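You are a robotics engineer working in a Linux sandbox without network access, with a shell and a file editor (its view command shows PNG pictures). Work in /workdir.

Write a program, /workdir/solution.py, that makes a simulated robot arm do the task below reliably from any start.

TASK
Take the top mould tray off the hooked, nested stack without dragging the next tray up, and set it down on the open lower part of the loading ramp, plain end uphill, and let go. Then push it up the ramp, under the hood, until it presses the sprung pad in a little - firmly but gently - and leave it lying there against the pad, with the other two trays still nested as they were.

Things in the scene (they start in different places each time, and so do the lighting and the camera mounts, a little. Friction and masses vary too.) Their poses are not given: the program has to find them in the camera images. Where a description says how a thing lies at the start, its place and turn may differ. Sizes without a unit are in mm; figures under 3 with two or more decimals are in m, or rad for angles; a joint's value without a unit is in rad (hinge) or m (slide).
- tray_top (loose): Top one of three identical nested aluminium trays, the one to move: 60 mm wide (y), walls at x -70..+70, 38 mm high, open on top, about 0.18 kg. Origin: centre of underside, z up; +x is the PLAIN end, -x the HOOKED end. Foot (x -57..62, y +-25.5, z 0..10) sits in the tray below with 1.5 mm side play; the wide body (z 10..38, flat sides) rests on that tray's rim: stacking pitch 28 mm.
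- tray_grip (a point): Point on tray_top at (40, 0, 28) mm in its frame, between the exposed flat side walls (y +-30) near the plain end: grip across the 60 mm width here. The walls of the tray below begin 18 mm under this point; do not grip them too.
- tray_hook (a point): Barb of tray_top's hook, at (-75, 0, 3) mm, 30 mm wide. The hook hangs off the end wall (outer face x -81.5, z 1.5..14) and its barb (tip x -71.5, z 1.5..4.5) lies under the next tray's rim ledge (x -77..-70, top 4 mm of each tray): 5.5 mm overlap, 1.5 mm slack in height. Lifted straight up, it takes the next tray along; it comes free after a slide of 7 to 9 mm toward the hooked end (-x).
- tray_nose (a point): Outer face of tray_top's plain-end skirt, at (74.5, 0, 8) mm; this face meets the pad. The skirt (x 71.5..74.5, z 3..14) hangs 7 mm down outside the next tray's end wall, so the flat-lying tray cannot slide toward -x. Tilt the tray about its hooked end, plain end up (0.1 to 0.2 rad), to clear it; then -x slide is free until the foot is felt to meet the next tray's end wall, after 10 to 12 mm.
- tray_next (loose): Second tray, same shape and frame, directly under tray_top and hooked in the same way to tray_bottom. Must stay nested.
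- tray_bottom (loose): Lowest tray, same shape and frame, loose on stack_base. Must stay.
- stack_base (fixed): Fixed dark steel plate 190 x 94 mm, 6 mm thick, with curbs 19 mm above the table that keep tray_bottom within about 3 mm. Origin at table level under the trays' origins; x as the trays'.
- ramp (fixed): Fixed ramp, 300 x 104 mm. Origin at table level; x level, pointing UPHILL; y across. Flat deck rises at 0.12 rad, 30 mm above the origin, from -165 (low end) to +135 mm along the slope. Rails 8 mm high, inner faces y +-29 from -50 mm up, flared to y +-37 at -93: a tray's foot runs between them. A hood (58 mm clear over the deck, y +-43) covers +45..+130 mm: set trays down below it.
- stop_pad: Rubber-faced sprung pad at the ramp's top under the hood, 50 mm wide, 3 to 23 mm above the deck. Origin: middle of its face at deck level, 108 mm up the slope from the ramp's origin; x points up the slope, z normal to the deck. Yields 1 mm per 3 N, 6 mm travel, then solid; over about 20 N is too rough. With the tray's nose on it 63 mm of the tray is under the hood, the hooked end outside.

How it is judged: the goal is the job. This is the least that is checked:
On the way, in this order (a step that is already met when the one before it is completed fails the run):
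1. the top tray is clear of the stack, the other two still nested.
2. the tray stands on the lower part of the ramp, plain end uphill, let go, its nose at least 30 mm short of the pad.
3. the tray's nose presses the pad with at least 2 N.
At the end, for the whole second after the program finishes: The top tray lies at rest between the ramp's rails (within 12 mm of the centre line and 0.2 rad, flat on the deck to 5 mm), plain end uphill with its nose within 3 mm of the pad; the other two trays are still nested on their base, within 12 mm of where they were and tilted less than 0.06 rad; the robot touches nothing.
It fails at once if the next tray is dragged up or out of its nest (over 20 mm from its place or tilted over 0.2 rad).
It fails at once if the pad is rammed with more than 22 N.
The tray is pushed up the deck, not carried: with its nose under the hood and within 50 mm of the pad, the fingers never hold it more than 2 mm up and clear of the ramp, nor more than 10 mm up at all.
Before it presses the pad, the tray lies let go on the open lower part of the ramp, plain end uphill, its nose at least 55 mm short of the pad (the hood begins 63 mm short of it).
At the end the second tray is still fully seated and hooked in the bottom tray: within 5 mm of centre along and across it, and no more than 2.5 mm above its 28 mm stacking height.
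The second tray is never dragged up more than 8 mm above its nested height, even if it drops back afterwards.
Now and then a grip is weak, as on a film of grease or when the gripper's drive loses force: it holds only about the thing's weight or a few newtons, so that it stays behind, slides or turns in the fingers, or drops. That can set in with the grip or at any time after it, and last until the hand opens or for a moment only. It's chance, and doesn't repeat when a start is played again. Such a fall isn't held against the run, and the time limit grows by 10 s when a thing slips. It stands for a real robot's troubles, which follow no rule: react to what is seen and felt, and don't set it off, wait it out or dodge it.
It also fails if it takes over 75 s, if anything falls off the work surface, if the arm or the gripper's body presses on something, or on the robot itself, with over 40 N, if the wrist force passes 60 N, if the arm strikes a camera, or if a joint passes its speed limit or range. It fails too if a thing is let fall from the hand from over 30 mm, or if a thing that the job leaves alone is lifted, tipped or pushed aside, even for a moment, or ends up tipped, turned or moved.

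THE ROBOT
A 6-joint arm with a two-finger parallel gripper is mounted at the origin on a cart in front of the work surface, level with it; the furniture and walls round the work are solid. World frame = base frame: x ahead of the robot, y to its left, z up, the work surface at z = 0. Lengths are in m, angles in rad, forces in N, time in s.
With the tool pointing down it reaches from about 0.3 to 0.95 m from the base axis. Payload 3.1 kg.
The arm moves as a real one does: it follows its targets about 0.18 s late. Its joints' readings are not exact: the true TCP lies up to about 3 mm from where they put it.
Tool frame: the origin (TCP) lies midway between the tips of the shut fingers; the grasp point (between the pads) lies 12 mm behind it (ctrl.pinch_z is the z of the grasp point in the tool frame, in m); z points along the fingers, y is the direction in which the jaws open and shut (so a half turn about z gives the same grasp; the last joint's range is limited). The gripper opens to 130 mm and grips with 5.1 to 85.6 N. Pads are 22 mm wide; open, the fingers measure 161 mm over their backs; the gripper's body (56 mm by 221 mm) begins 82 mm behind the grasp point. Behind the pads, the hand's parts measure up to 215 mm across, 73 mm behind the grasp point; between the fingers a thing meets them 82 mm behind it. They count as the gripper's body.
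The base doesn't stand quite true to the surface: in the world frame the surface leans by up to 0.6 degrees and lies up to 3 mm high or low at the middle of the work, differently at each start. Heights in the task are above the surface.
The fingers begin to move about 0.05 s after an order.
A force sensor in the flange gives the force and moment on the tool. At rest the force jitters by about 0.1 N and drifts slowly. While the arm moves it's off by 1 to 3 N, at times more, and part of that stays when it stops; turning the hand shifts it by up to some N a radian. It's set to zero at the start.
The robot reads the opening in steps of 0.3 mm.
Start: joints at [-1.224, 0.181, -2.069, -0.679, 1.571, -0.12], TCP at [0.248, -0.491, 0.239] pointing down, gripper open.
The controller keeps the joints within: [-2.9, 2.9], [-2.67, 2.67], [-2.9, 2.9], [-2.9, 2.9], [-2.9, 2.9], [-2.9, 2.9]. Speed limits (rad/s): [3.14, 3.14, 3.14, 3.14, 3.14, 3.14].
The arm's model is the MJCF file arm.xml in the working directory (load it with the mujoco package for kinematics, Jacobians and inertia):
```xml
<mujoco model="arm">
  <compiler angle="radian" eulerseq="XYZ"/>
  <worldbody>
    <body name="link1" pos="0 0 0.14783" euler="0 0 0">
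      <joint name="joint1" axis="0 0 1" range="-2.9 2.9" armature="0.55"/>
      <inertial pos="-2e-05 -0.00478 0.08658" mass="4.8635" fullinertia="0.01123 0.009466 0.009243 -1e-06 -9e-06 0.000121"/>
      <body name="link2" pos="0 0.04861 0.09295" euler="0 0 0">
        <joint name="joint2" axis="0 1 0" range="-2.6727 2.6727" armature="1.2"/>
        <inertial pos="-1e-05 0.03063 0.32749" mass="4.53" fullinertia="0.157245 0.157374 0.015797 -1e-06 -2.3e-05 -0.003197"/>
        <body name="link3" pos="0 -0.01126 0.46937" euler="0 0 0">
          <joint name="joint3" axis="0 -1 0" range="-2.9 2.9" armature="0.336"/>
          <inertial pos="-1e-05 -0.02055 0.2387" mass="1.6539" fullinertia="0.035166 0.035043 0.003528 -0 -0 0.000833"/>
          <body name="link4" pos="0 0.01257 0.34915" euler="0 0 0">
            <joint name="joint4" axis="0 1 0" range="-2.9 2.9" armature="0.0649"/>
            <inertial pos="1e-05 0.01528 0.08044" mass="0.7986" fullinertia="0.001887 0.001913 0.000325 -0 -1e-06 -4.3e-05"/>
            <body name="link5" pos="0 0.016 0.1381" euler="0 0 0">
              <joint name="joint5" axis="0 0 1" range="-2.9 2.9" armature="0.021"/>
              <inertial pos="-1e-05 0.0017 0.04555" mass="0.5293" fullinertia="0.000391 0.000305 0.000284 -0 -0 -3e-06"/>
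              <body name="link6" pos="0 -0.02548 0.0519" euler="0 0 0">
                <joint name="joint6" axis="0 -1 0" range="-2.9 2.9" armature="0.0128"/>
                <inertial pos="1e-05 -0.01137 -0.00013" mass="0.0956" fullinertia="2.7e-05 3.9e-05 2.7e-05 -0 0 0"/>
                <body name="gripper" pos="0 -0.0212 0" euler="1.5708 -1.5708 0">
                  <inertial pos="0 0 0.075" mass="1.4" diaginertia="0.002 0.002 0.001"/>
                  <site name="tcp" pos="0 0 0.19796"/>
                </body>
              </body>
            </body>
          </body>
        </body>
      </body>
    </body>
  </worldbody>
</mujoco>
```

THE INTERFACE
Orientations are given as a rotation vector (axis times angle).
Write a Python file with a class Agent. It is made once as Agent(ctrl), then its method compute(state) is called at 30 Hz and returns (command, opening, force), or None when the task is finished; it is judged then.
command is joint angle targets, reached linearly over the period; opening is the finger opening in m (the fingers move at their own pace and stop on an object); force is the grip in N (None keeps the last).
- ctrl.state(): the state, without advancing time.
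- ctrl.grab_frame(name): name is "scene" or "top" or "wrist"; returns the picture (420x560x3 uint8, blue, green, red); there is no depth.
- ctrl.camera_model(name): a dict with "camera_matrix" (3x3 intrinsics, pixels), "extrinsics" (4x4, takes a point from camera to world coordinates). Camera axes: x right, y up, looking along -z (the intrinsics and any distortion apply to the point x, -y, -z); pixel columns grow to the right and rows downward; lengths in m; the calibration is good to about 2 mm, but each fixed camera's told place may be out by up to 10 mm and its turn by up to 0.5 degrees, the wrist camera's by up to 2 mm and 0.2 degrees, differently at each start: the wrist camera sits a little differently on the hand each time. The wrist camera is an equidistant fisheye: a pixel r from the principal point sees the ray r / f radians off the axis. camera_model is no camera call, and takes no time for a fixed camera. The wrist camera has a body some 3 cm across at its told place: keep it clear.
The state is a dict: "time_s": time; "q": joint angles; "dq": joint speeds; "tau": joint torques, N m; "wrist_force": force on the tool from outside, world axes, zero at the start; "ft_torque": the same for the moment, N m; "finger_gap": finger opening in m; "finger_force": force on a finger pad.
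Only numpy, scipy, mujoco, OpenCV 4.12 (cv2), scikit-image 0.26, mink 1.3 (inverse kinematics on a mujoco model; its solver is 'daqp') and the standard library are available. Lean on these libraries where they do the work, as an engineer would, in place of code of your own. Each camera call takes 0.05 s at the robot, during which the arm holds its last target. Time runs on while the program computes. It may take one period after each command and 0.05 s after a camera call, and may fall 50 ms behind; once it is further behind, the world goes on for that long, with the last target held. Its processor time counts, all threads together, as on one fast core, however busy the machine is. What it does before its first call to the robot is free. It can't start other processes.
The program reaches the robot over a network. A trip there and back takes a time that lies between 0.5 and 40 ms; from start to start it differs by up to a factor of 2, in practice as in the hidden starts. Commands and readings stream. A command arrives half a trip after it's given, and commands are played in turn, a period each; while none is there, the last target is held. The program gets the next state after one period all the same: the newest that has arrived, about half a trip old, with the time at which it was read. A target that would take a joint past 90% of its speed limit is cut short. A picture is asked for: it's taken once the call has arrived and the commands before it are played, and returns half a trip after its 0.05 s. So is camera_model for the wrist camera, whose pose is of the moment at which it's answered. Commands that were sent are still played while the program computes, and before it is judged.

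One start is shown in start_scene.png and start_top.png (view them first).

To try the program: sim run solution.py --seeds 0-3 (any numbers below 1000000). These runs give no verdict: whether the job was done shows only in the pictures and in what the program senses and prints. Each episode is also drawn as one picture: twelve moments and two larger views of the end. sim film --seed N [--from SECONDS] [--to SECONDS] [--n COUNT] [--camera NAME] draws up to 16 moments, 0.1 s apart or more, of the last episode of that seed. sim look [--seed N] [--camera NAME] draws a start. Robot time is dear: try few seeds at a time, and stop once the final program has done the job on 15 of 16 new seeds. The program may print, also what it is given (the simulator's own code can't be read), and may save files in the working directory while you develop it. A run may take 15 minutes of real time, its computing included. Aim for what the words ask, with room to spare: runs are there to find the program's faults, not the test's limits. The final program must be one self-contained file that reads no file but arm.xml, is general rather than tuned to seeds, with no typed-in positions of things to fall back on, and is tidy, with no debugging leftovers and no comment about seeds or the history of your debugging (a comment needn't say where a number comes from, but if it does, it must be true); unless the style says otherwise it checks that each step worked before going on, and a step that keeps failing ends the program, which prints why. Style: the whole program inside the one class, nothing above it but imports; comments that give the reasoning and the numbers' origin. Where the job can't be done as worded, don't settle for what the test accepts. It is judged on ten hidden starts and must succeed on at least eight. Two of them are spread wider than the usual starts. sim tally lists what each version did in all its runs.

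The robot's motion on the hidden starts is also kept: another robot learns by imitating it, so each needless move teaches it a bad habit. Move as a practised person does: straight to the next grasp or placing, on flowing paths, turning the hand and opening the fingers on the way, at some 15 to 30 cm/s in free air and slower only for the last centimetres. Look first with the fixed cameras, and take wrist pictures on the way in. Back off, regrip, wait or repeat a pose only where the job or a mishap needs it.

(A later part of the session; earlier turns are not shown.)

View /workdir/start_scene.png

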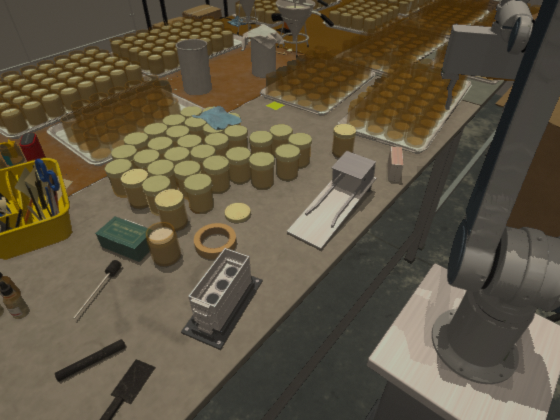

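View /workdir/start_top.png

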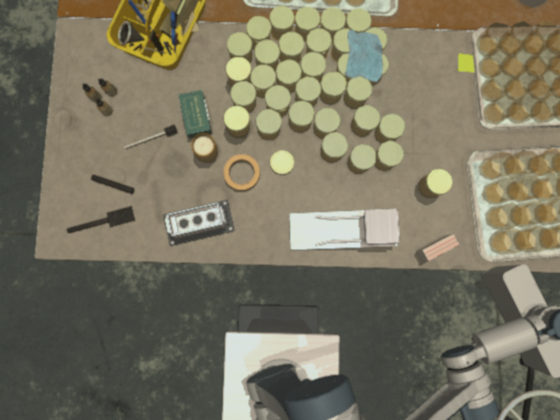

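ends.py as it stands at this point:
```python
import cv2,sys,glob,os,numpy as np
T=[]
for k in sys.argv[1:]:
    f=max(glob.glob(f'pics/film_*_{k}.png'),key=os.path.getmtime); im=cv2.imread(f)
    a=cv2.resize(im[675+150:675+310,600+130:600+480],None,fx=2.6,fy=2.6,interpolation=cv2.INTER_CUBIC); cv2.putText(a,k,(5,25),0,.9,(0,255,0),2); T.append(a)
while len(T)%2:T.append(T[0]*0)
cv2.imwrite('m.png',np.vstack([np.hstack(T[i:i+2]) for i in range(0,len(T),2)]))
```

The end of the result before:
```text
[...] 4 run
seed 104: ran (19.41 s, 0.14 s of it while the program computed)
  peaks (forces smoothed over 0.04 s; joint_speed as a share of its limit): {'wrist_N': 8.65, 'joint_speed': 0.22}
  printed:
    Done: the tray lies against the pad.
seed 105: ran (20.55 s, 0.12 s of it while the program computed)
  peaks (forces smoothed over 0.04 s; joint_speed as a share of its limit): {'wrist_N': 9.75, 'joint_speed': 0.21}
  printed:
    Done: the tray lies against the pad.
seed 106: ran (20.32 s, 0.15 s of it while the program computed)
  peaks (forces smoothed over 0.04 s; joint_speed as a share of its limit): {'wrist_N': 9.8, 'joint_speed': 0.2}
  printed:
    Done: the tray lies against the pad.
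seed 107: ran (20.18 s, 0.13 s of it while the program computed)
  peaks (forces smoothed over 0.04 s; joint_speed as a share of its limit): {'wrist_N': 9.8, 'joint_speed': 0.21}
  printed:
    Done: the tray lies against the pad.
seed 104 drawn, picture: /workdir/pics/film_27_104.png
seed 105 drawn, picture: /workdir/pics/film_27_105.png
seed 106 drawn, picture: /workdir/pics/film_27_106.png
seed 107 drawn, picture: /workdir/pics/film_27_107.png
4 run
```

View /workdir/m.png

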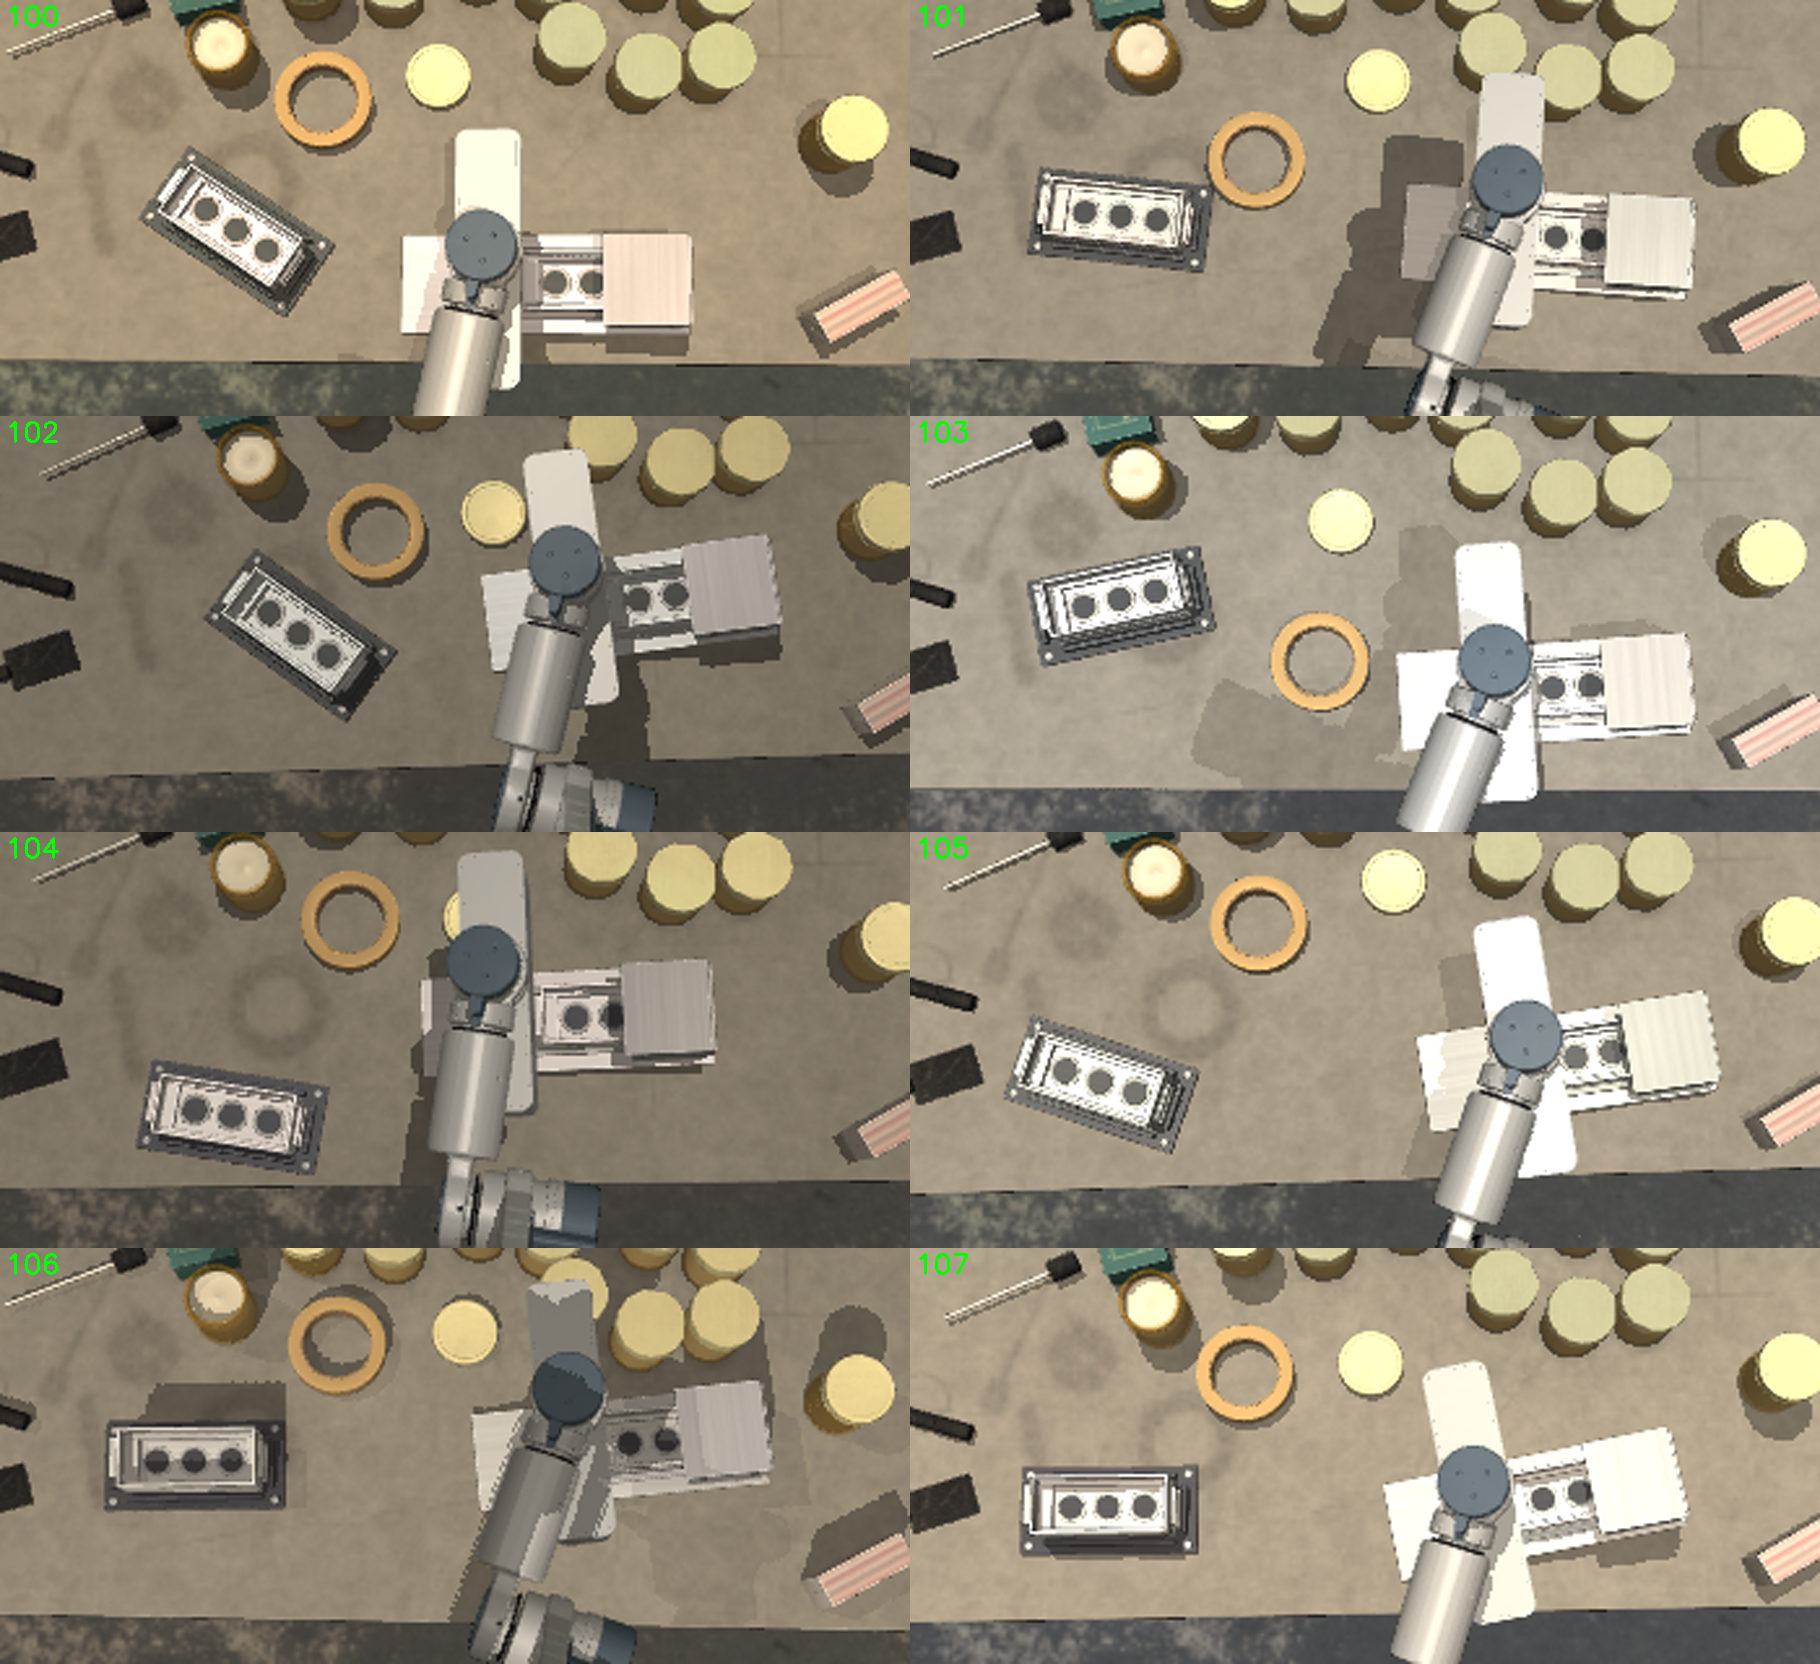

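```bash
cd /workdir; a=$(sim look --seed 101 --camera top | grep -o '/workdir[^ ]*png'); b=$(sim look --seed 103 --camera top | grep -o '/workdir[^ ]*png'); f=$(sim film --seed 102 --from 5.5 --to 14.5 --n 16 --camera scene | grep -o '/workdir[^ ]*png'); python - <<E
import cv2,numpy as np
top=np.hstack([cv2.resize(cv2.imread(p)[110:290,110:460],(840,432)) for p in ('$a','$b')])
im=cv2.imread('$f');T=[cv2.resize(im[r*225+105:r*225+205,c*300+70:c*300+210],(420,300),interpolation=cv2.INTER_CUBIC) for r in range(4) for c in range(4)]
cv2.imwrite('m3.png',np.vstack([top]+[np.hstack(T[i:i+4]) for i in (0,4,8,12)]))
E
sim run solution.py --seeds 108-111; sim run solution.py --seeds 112-115; python ends.py $(seq 108 115)
```

View /workdir/m3.png

View /workdir/m.png

```text
seed 108: ran (19.77 s, 0.12 s of it while the program computed)
  peaks (forces smoothed over 0.04 s; joint_speed as a share of its limit): {'wrist_N': 9.36, 'joint_speed': 0.23}
  printed:
    Done: the tray lies against the pad.
seed 109: ran (20.4 s, 0.14 s of it while the program computed)
  peaks (forces smoothed over 0.04 s; joint_speed as a share of its limit): {'wrist_N': 10.63, 'joint_speed': 0.22}
  printed:
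    Done: the tray lies against the pad.
seed 110: ran (18.36 s, 0.13 s of it while the program computed)
  peaks (forces smoothed over 0.04 s; joint_speed as a share of its limit): {'wrist_N': 8.25, 'joint_speed': 0.31}
  printed:
    Done: the tray lies against the pad.
seed 111: ran (23.83 s, 0.27 s of it while the program computed)
  peaks (forces smoothed over 0.04 s; joint_speed as a share of its limit): {'wrist_N': 8.83, 'joint_speed': 0.25}
  printed:
    Attempt 1: the tray slipped in the fingers.
    Done: the tray lies against the pad.
seed 108 drawn, picture: /workdir/pics/film_31_108.png
seed 109 drawn, picture: /workdir/pics/film_31_109.png
seed 110 drawn, picture: /workdir/pics/film_31_110.png
seed 111 drawn, picture: /workdir/pics/film_31_111.png
4 run
seed 112: ran (20.52 s, 0.12 s of it while the program computed)
  peaks (forces smoothed over 0.04 s; joint_speed as a share of its limit): {'wrist_N': 9.86, 'joint_speed': 0.22}
  printed:
    Done: the tray lies against the pad.
seed 113: ran (20.4 s, 0.12 s of it while the program computed)
  peaks (forces smoothed over 0.04 s; joint_speed as a share of its limit): {'wrist_N': 10.78, 'joint_speed': 0.22}
  printed:
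    Done: the tray lies against the pad.
seed 114: ran (18.92 s, 0.12 s of it while the program computed)
  peaks (forces smoothed over 0.04 s; joint_speed as a share of its limit): {'wrist_N': 10.64, 'joint_speed': 0.23}
  printed:
    Done: the tray lies against the pad.
seed 115: ran (25.98 s, 0.26 s of it while the program computed)
  peaks (forces smoothed over 0.04 s; joint_speed as a share of its limit): {'wrist_N': 10.14, 'joint_speed': 0.24}
  printed:
    Attempt 1: the tray slipped in the fingers.
    Done: the tray lies against the pad.
seed 112 drawn, picture: /workdir/pics/film_35_112.png
seed 113 drawn, picture: /workdir/pics/film_35_113.png
seed 114 drawn, picture: /workdir/pics/film_35_114.png
seed 115 drawn, picture: /workdir/pics/film_35_115.png
4 run
```

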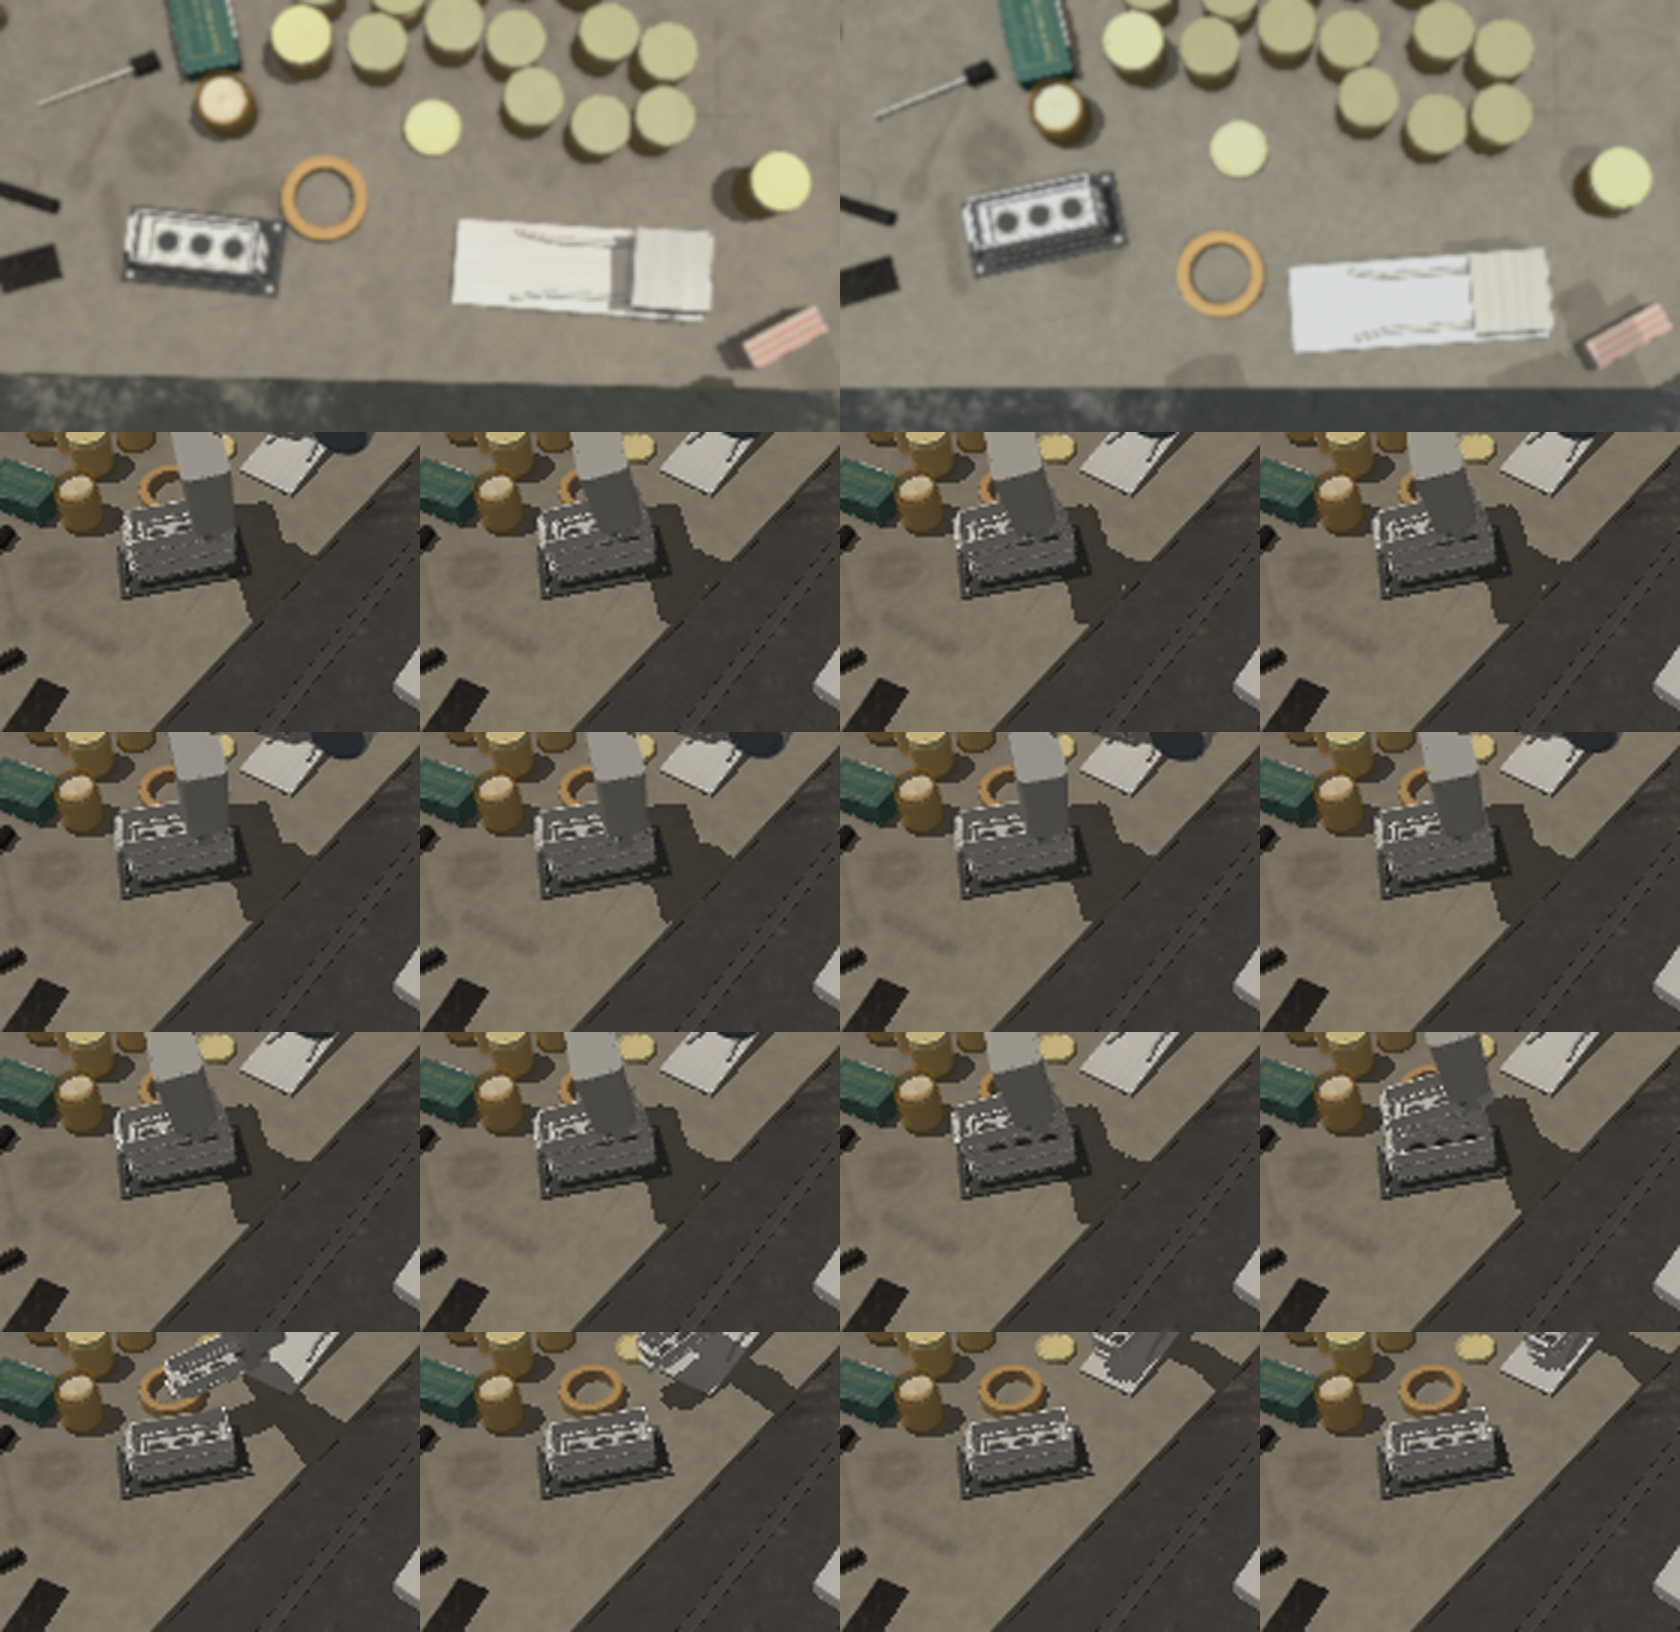

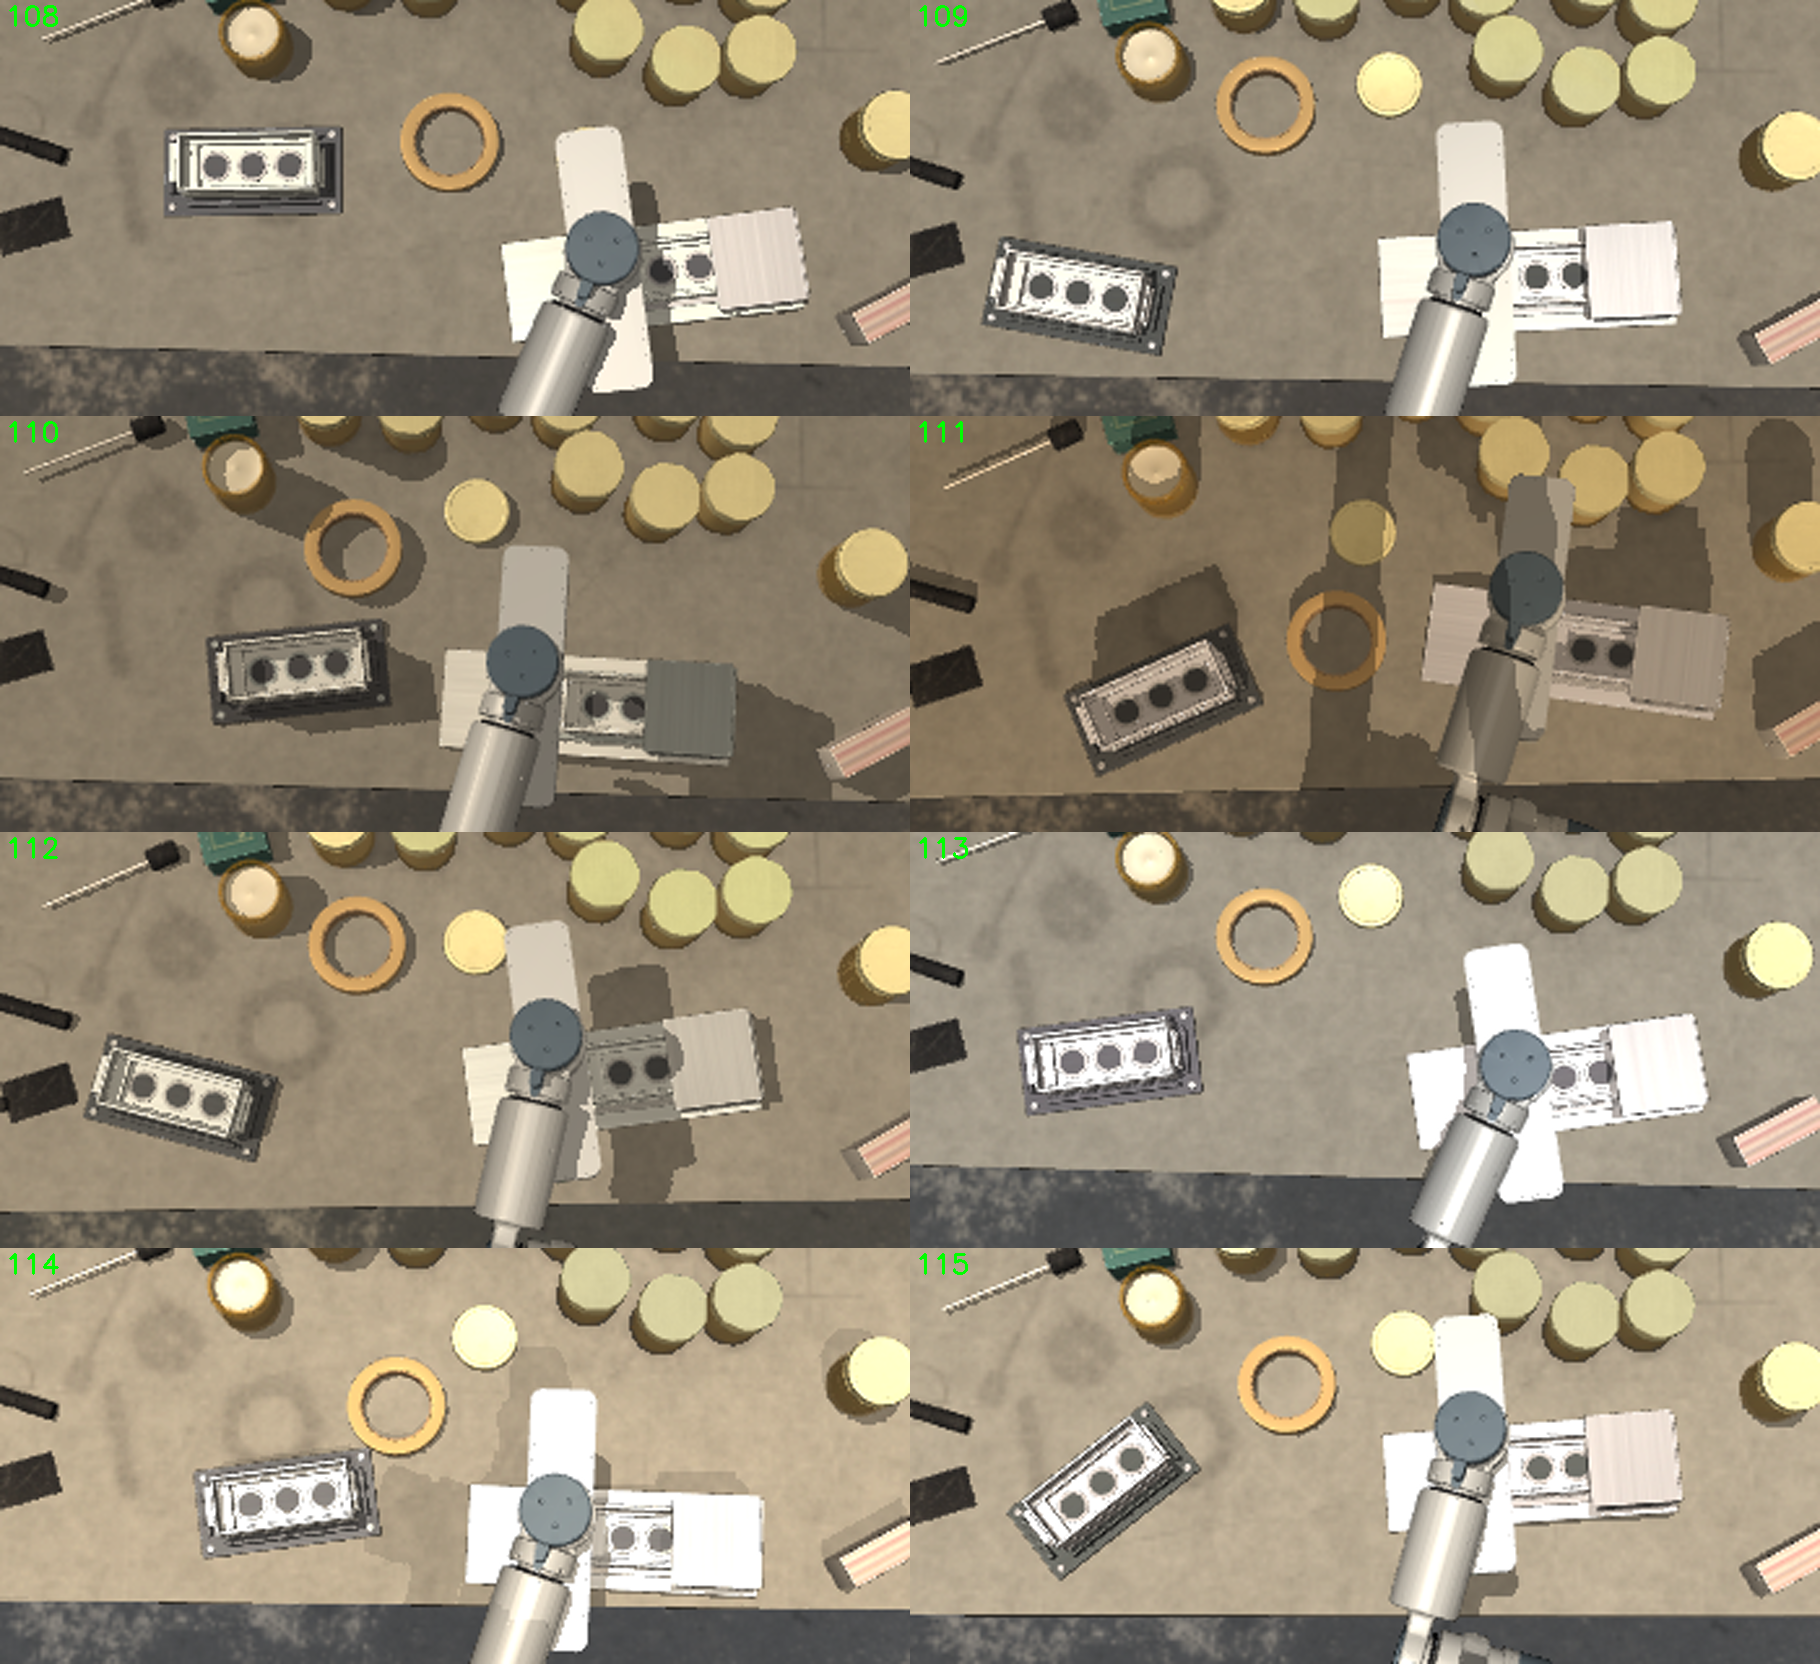

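```bash
cd /workdir; g(){ grep -o '/workdir[^ ]*png'; }; a=$(sim look --seed 111 --camera top | g); b=$(sim look --seed 108 --camera top | g); c=$(sim look --seed 114 --camera top | g); f=$(sim film --seed 111 --from 5 --to 16.25 --n 16 --camera scene | g); h=$(sim film --seed 115 --from 5 --to 16.25 --n 16 --camera scene | g); python - <<E
import cv2,numpy as np
top=np.hstack([cv2.resize(cv2.imread(p)[110:290,110:460],(640,330)) for p in ('$a','$b','$c')])
rows=[top]
for fn in ('$f','$h'):
    im=cv2.imread(fn);T=[cv2.resize(im[r*225+80:r*225+205,c*300+70:c*300+210],(320,286),interpolation=cv2.INTER_CUBIC) for r in range(4) for c in range(4)]
    T+= [T[0]*0]*2; rows+=[np.hstack(T[i:i+6]) for i in (0,6,12)]
cv2.imwrite('m3.png',np.vstack(rows))
E
sim tally | tail -25
```

View /workdir/m3.png

```text
versions 1-2: 2 runs
version 3, dev.py: 1 runs, on seeds 0; peak wrist force 61 N, highest fall 0 mm, largest shift of a thing to be left alone 1 mm
version 4, dev.py: 5 runs, on seeds 0-4; peak wrist force 45 N, highest fall 0 mm, largest shift of a thing to be left alone 15 mm
version 5, dev.py: 3 runs, on seeds 1,5-6; peak wrist force 8 N, highest fall 0 mm, largest shift of a thing to be left alone 2 mm
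version 6, dev.py: 1 runs, on seeds 7; peak wrist force 10 N, highest fall 0 mm, largest shift of a thing to be left alone 2 mm
version 7, dev.py: 1 runs, on seeds 8; peak wrist force 11 N, highest fall 0 mm, largest shift of a thing to be left alone 1 mm
version 8, dev.py: 1 runs, on seeds 9; peak wrist force 15 N, highest fall 0 mm, largest shift of a thing to be left alone 5 mm
version 9, dev.py: 1 runs, on seeds 10; peak wrist force 10 N, highest fall 0 mm, largest shift of a thing to be left alone 0 mm
version 10, dev.py: 1 runs, on seeds 11; peak wrist force 10 N, highest fall 9 mm, largest shift of a thing to be left alone 4 mm
version 11, dev.py: 1 runs, on seeds 11; peak wrist force 10 N, highest fall 0 mm, largest shift of a thing to be left alone 3 mm
version 12, dev.py: 1 runs, on seeds 12; peak wrist force 9 N, highest fall 8 mm, largest shift of a thing to be left alone 1 mm
version 13, dev.py: 1 runs, on seeds 13; peak wrist force 10 N, highest fall 49 mm, largest shift of a thing to be left alone 1 mm
version 14, solution.py as it stands: 16 runs, on seeds 100-115; peak wrist force 11 N, highest fall 0 mm, largest shift of a thing to be left alone 2 mm
```

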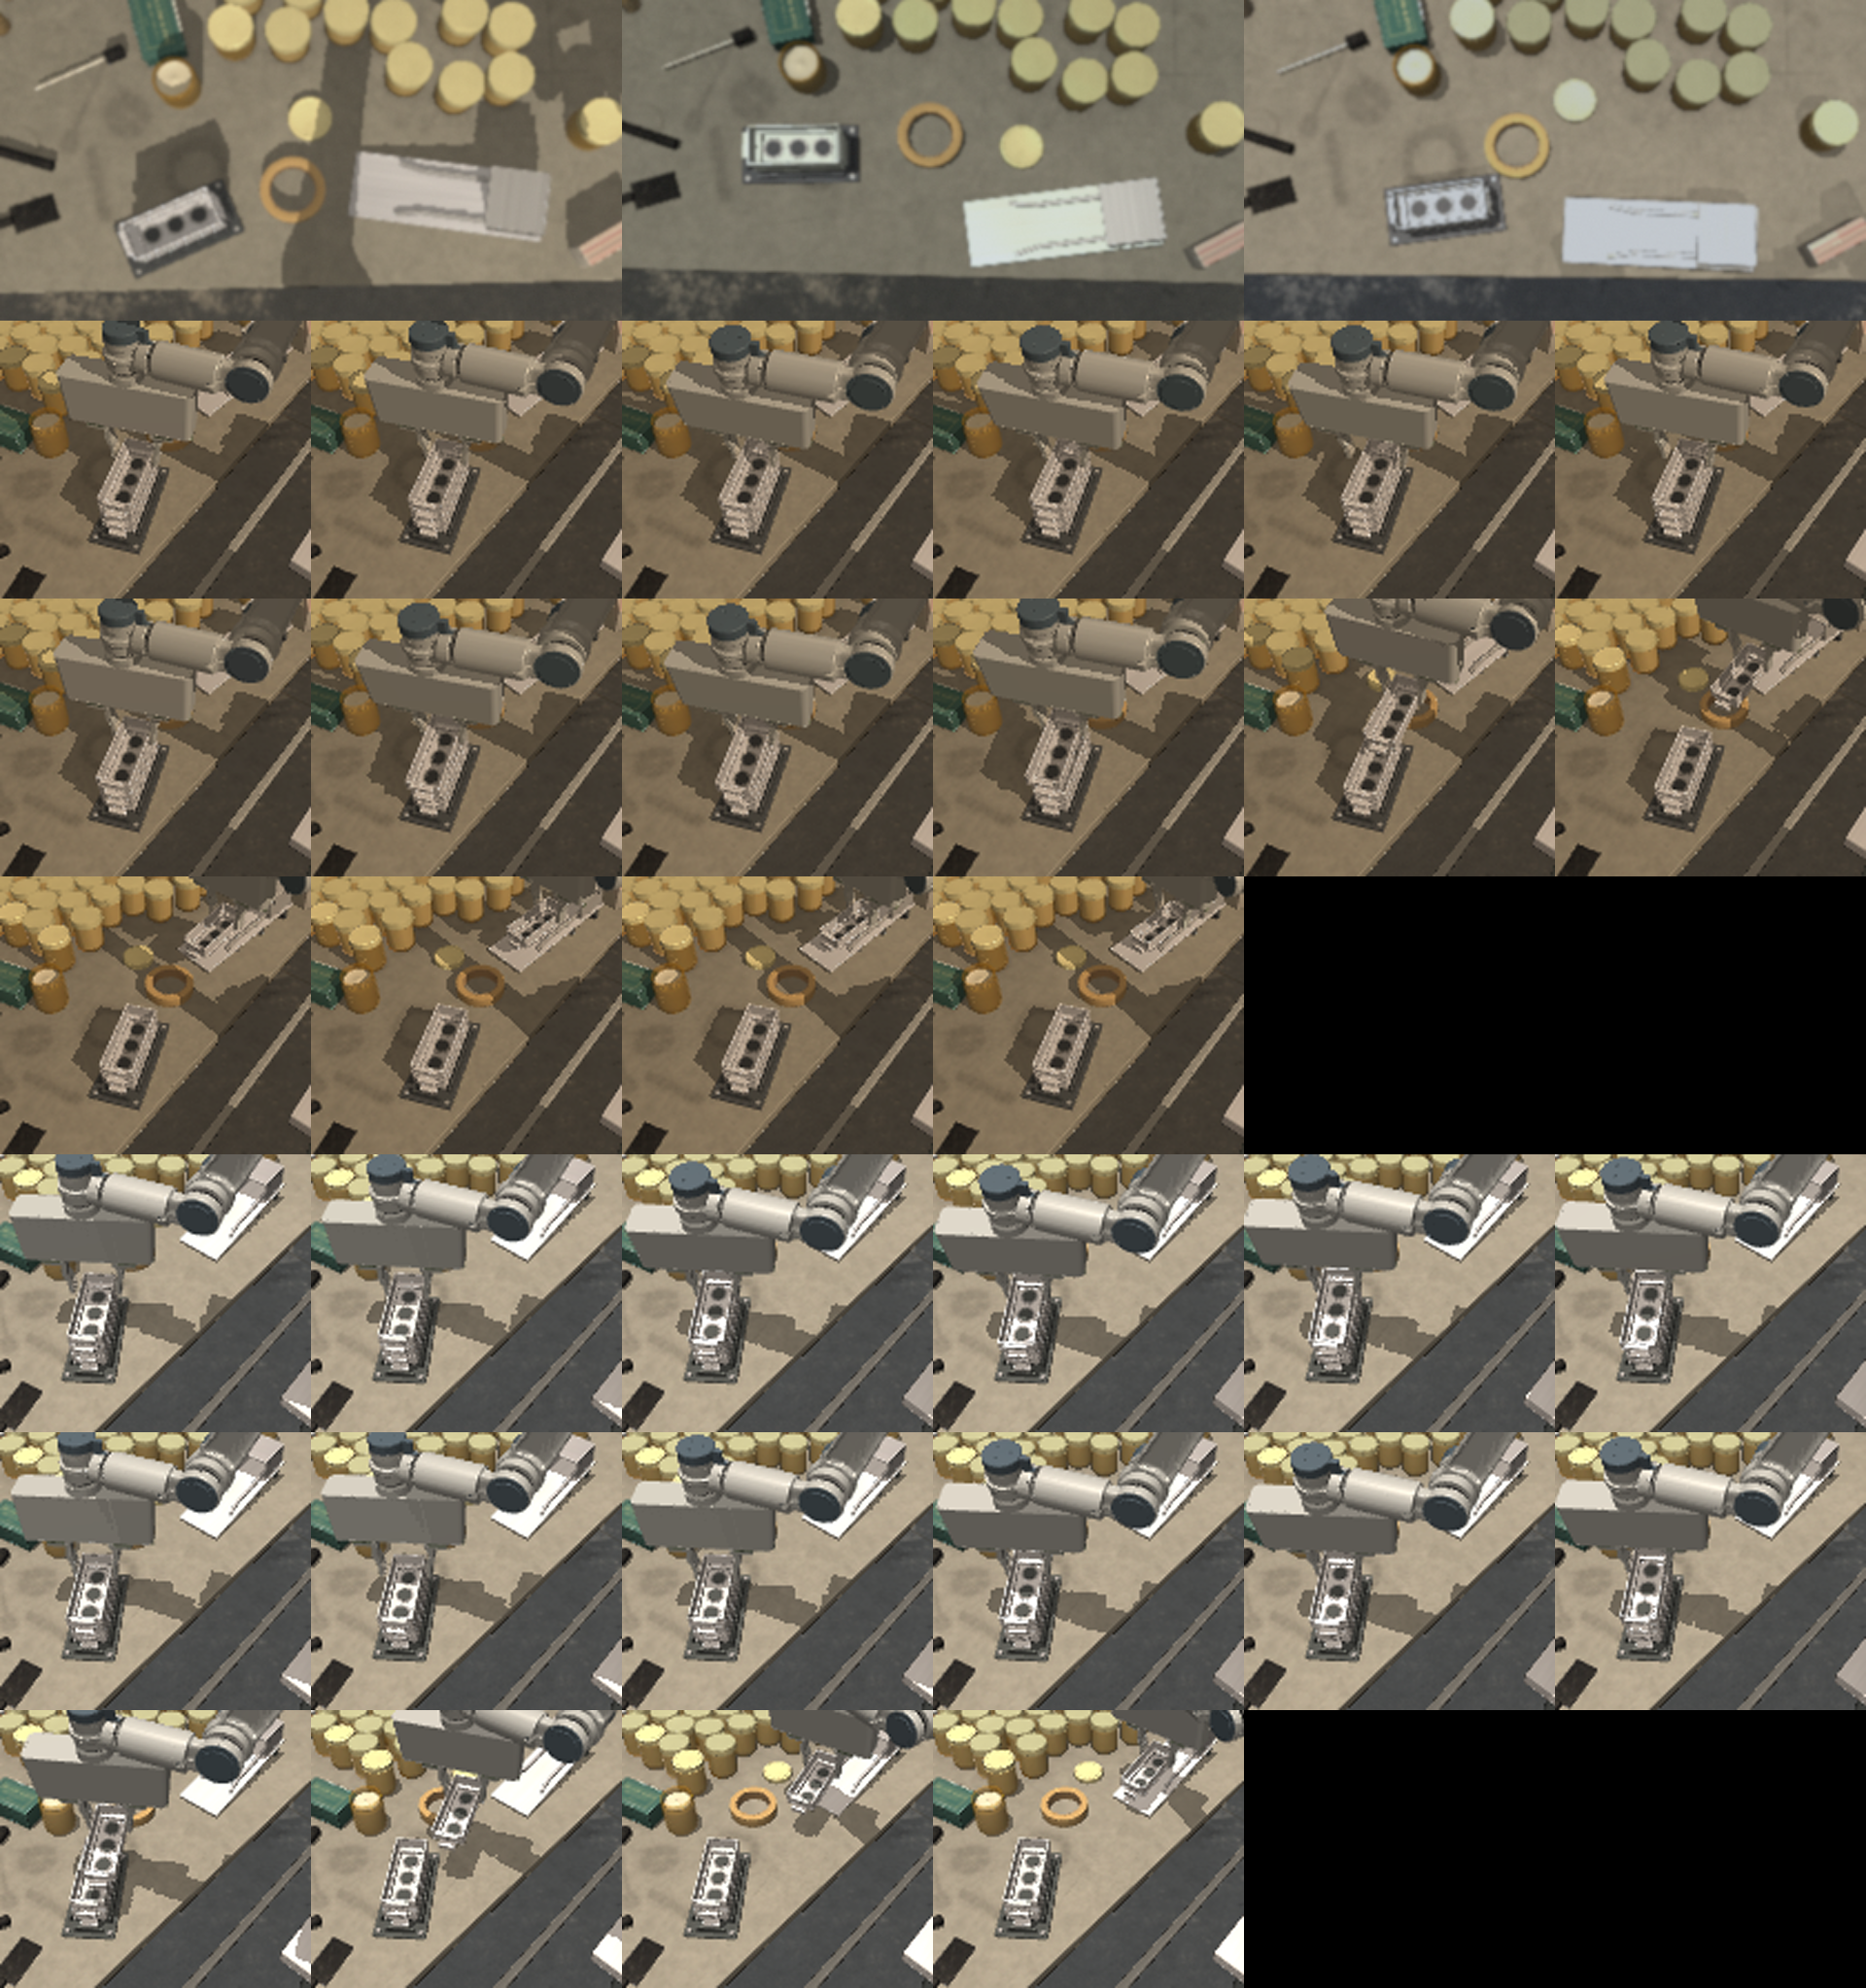

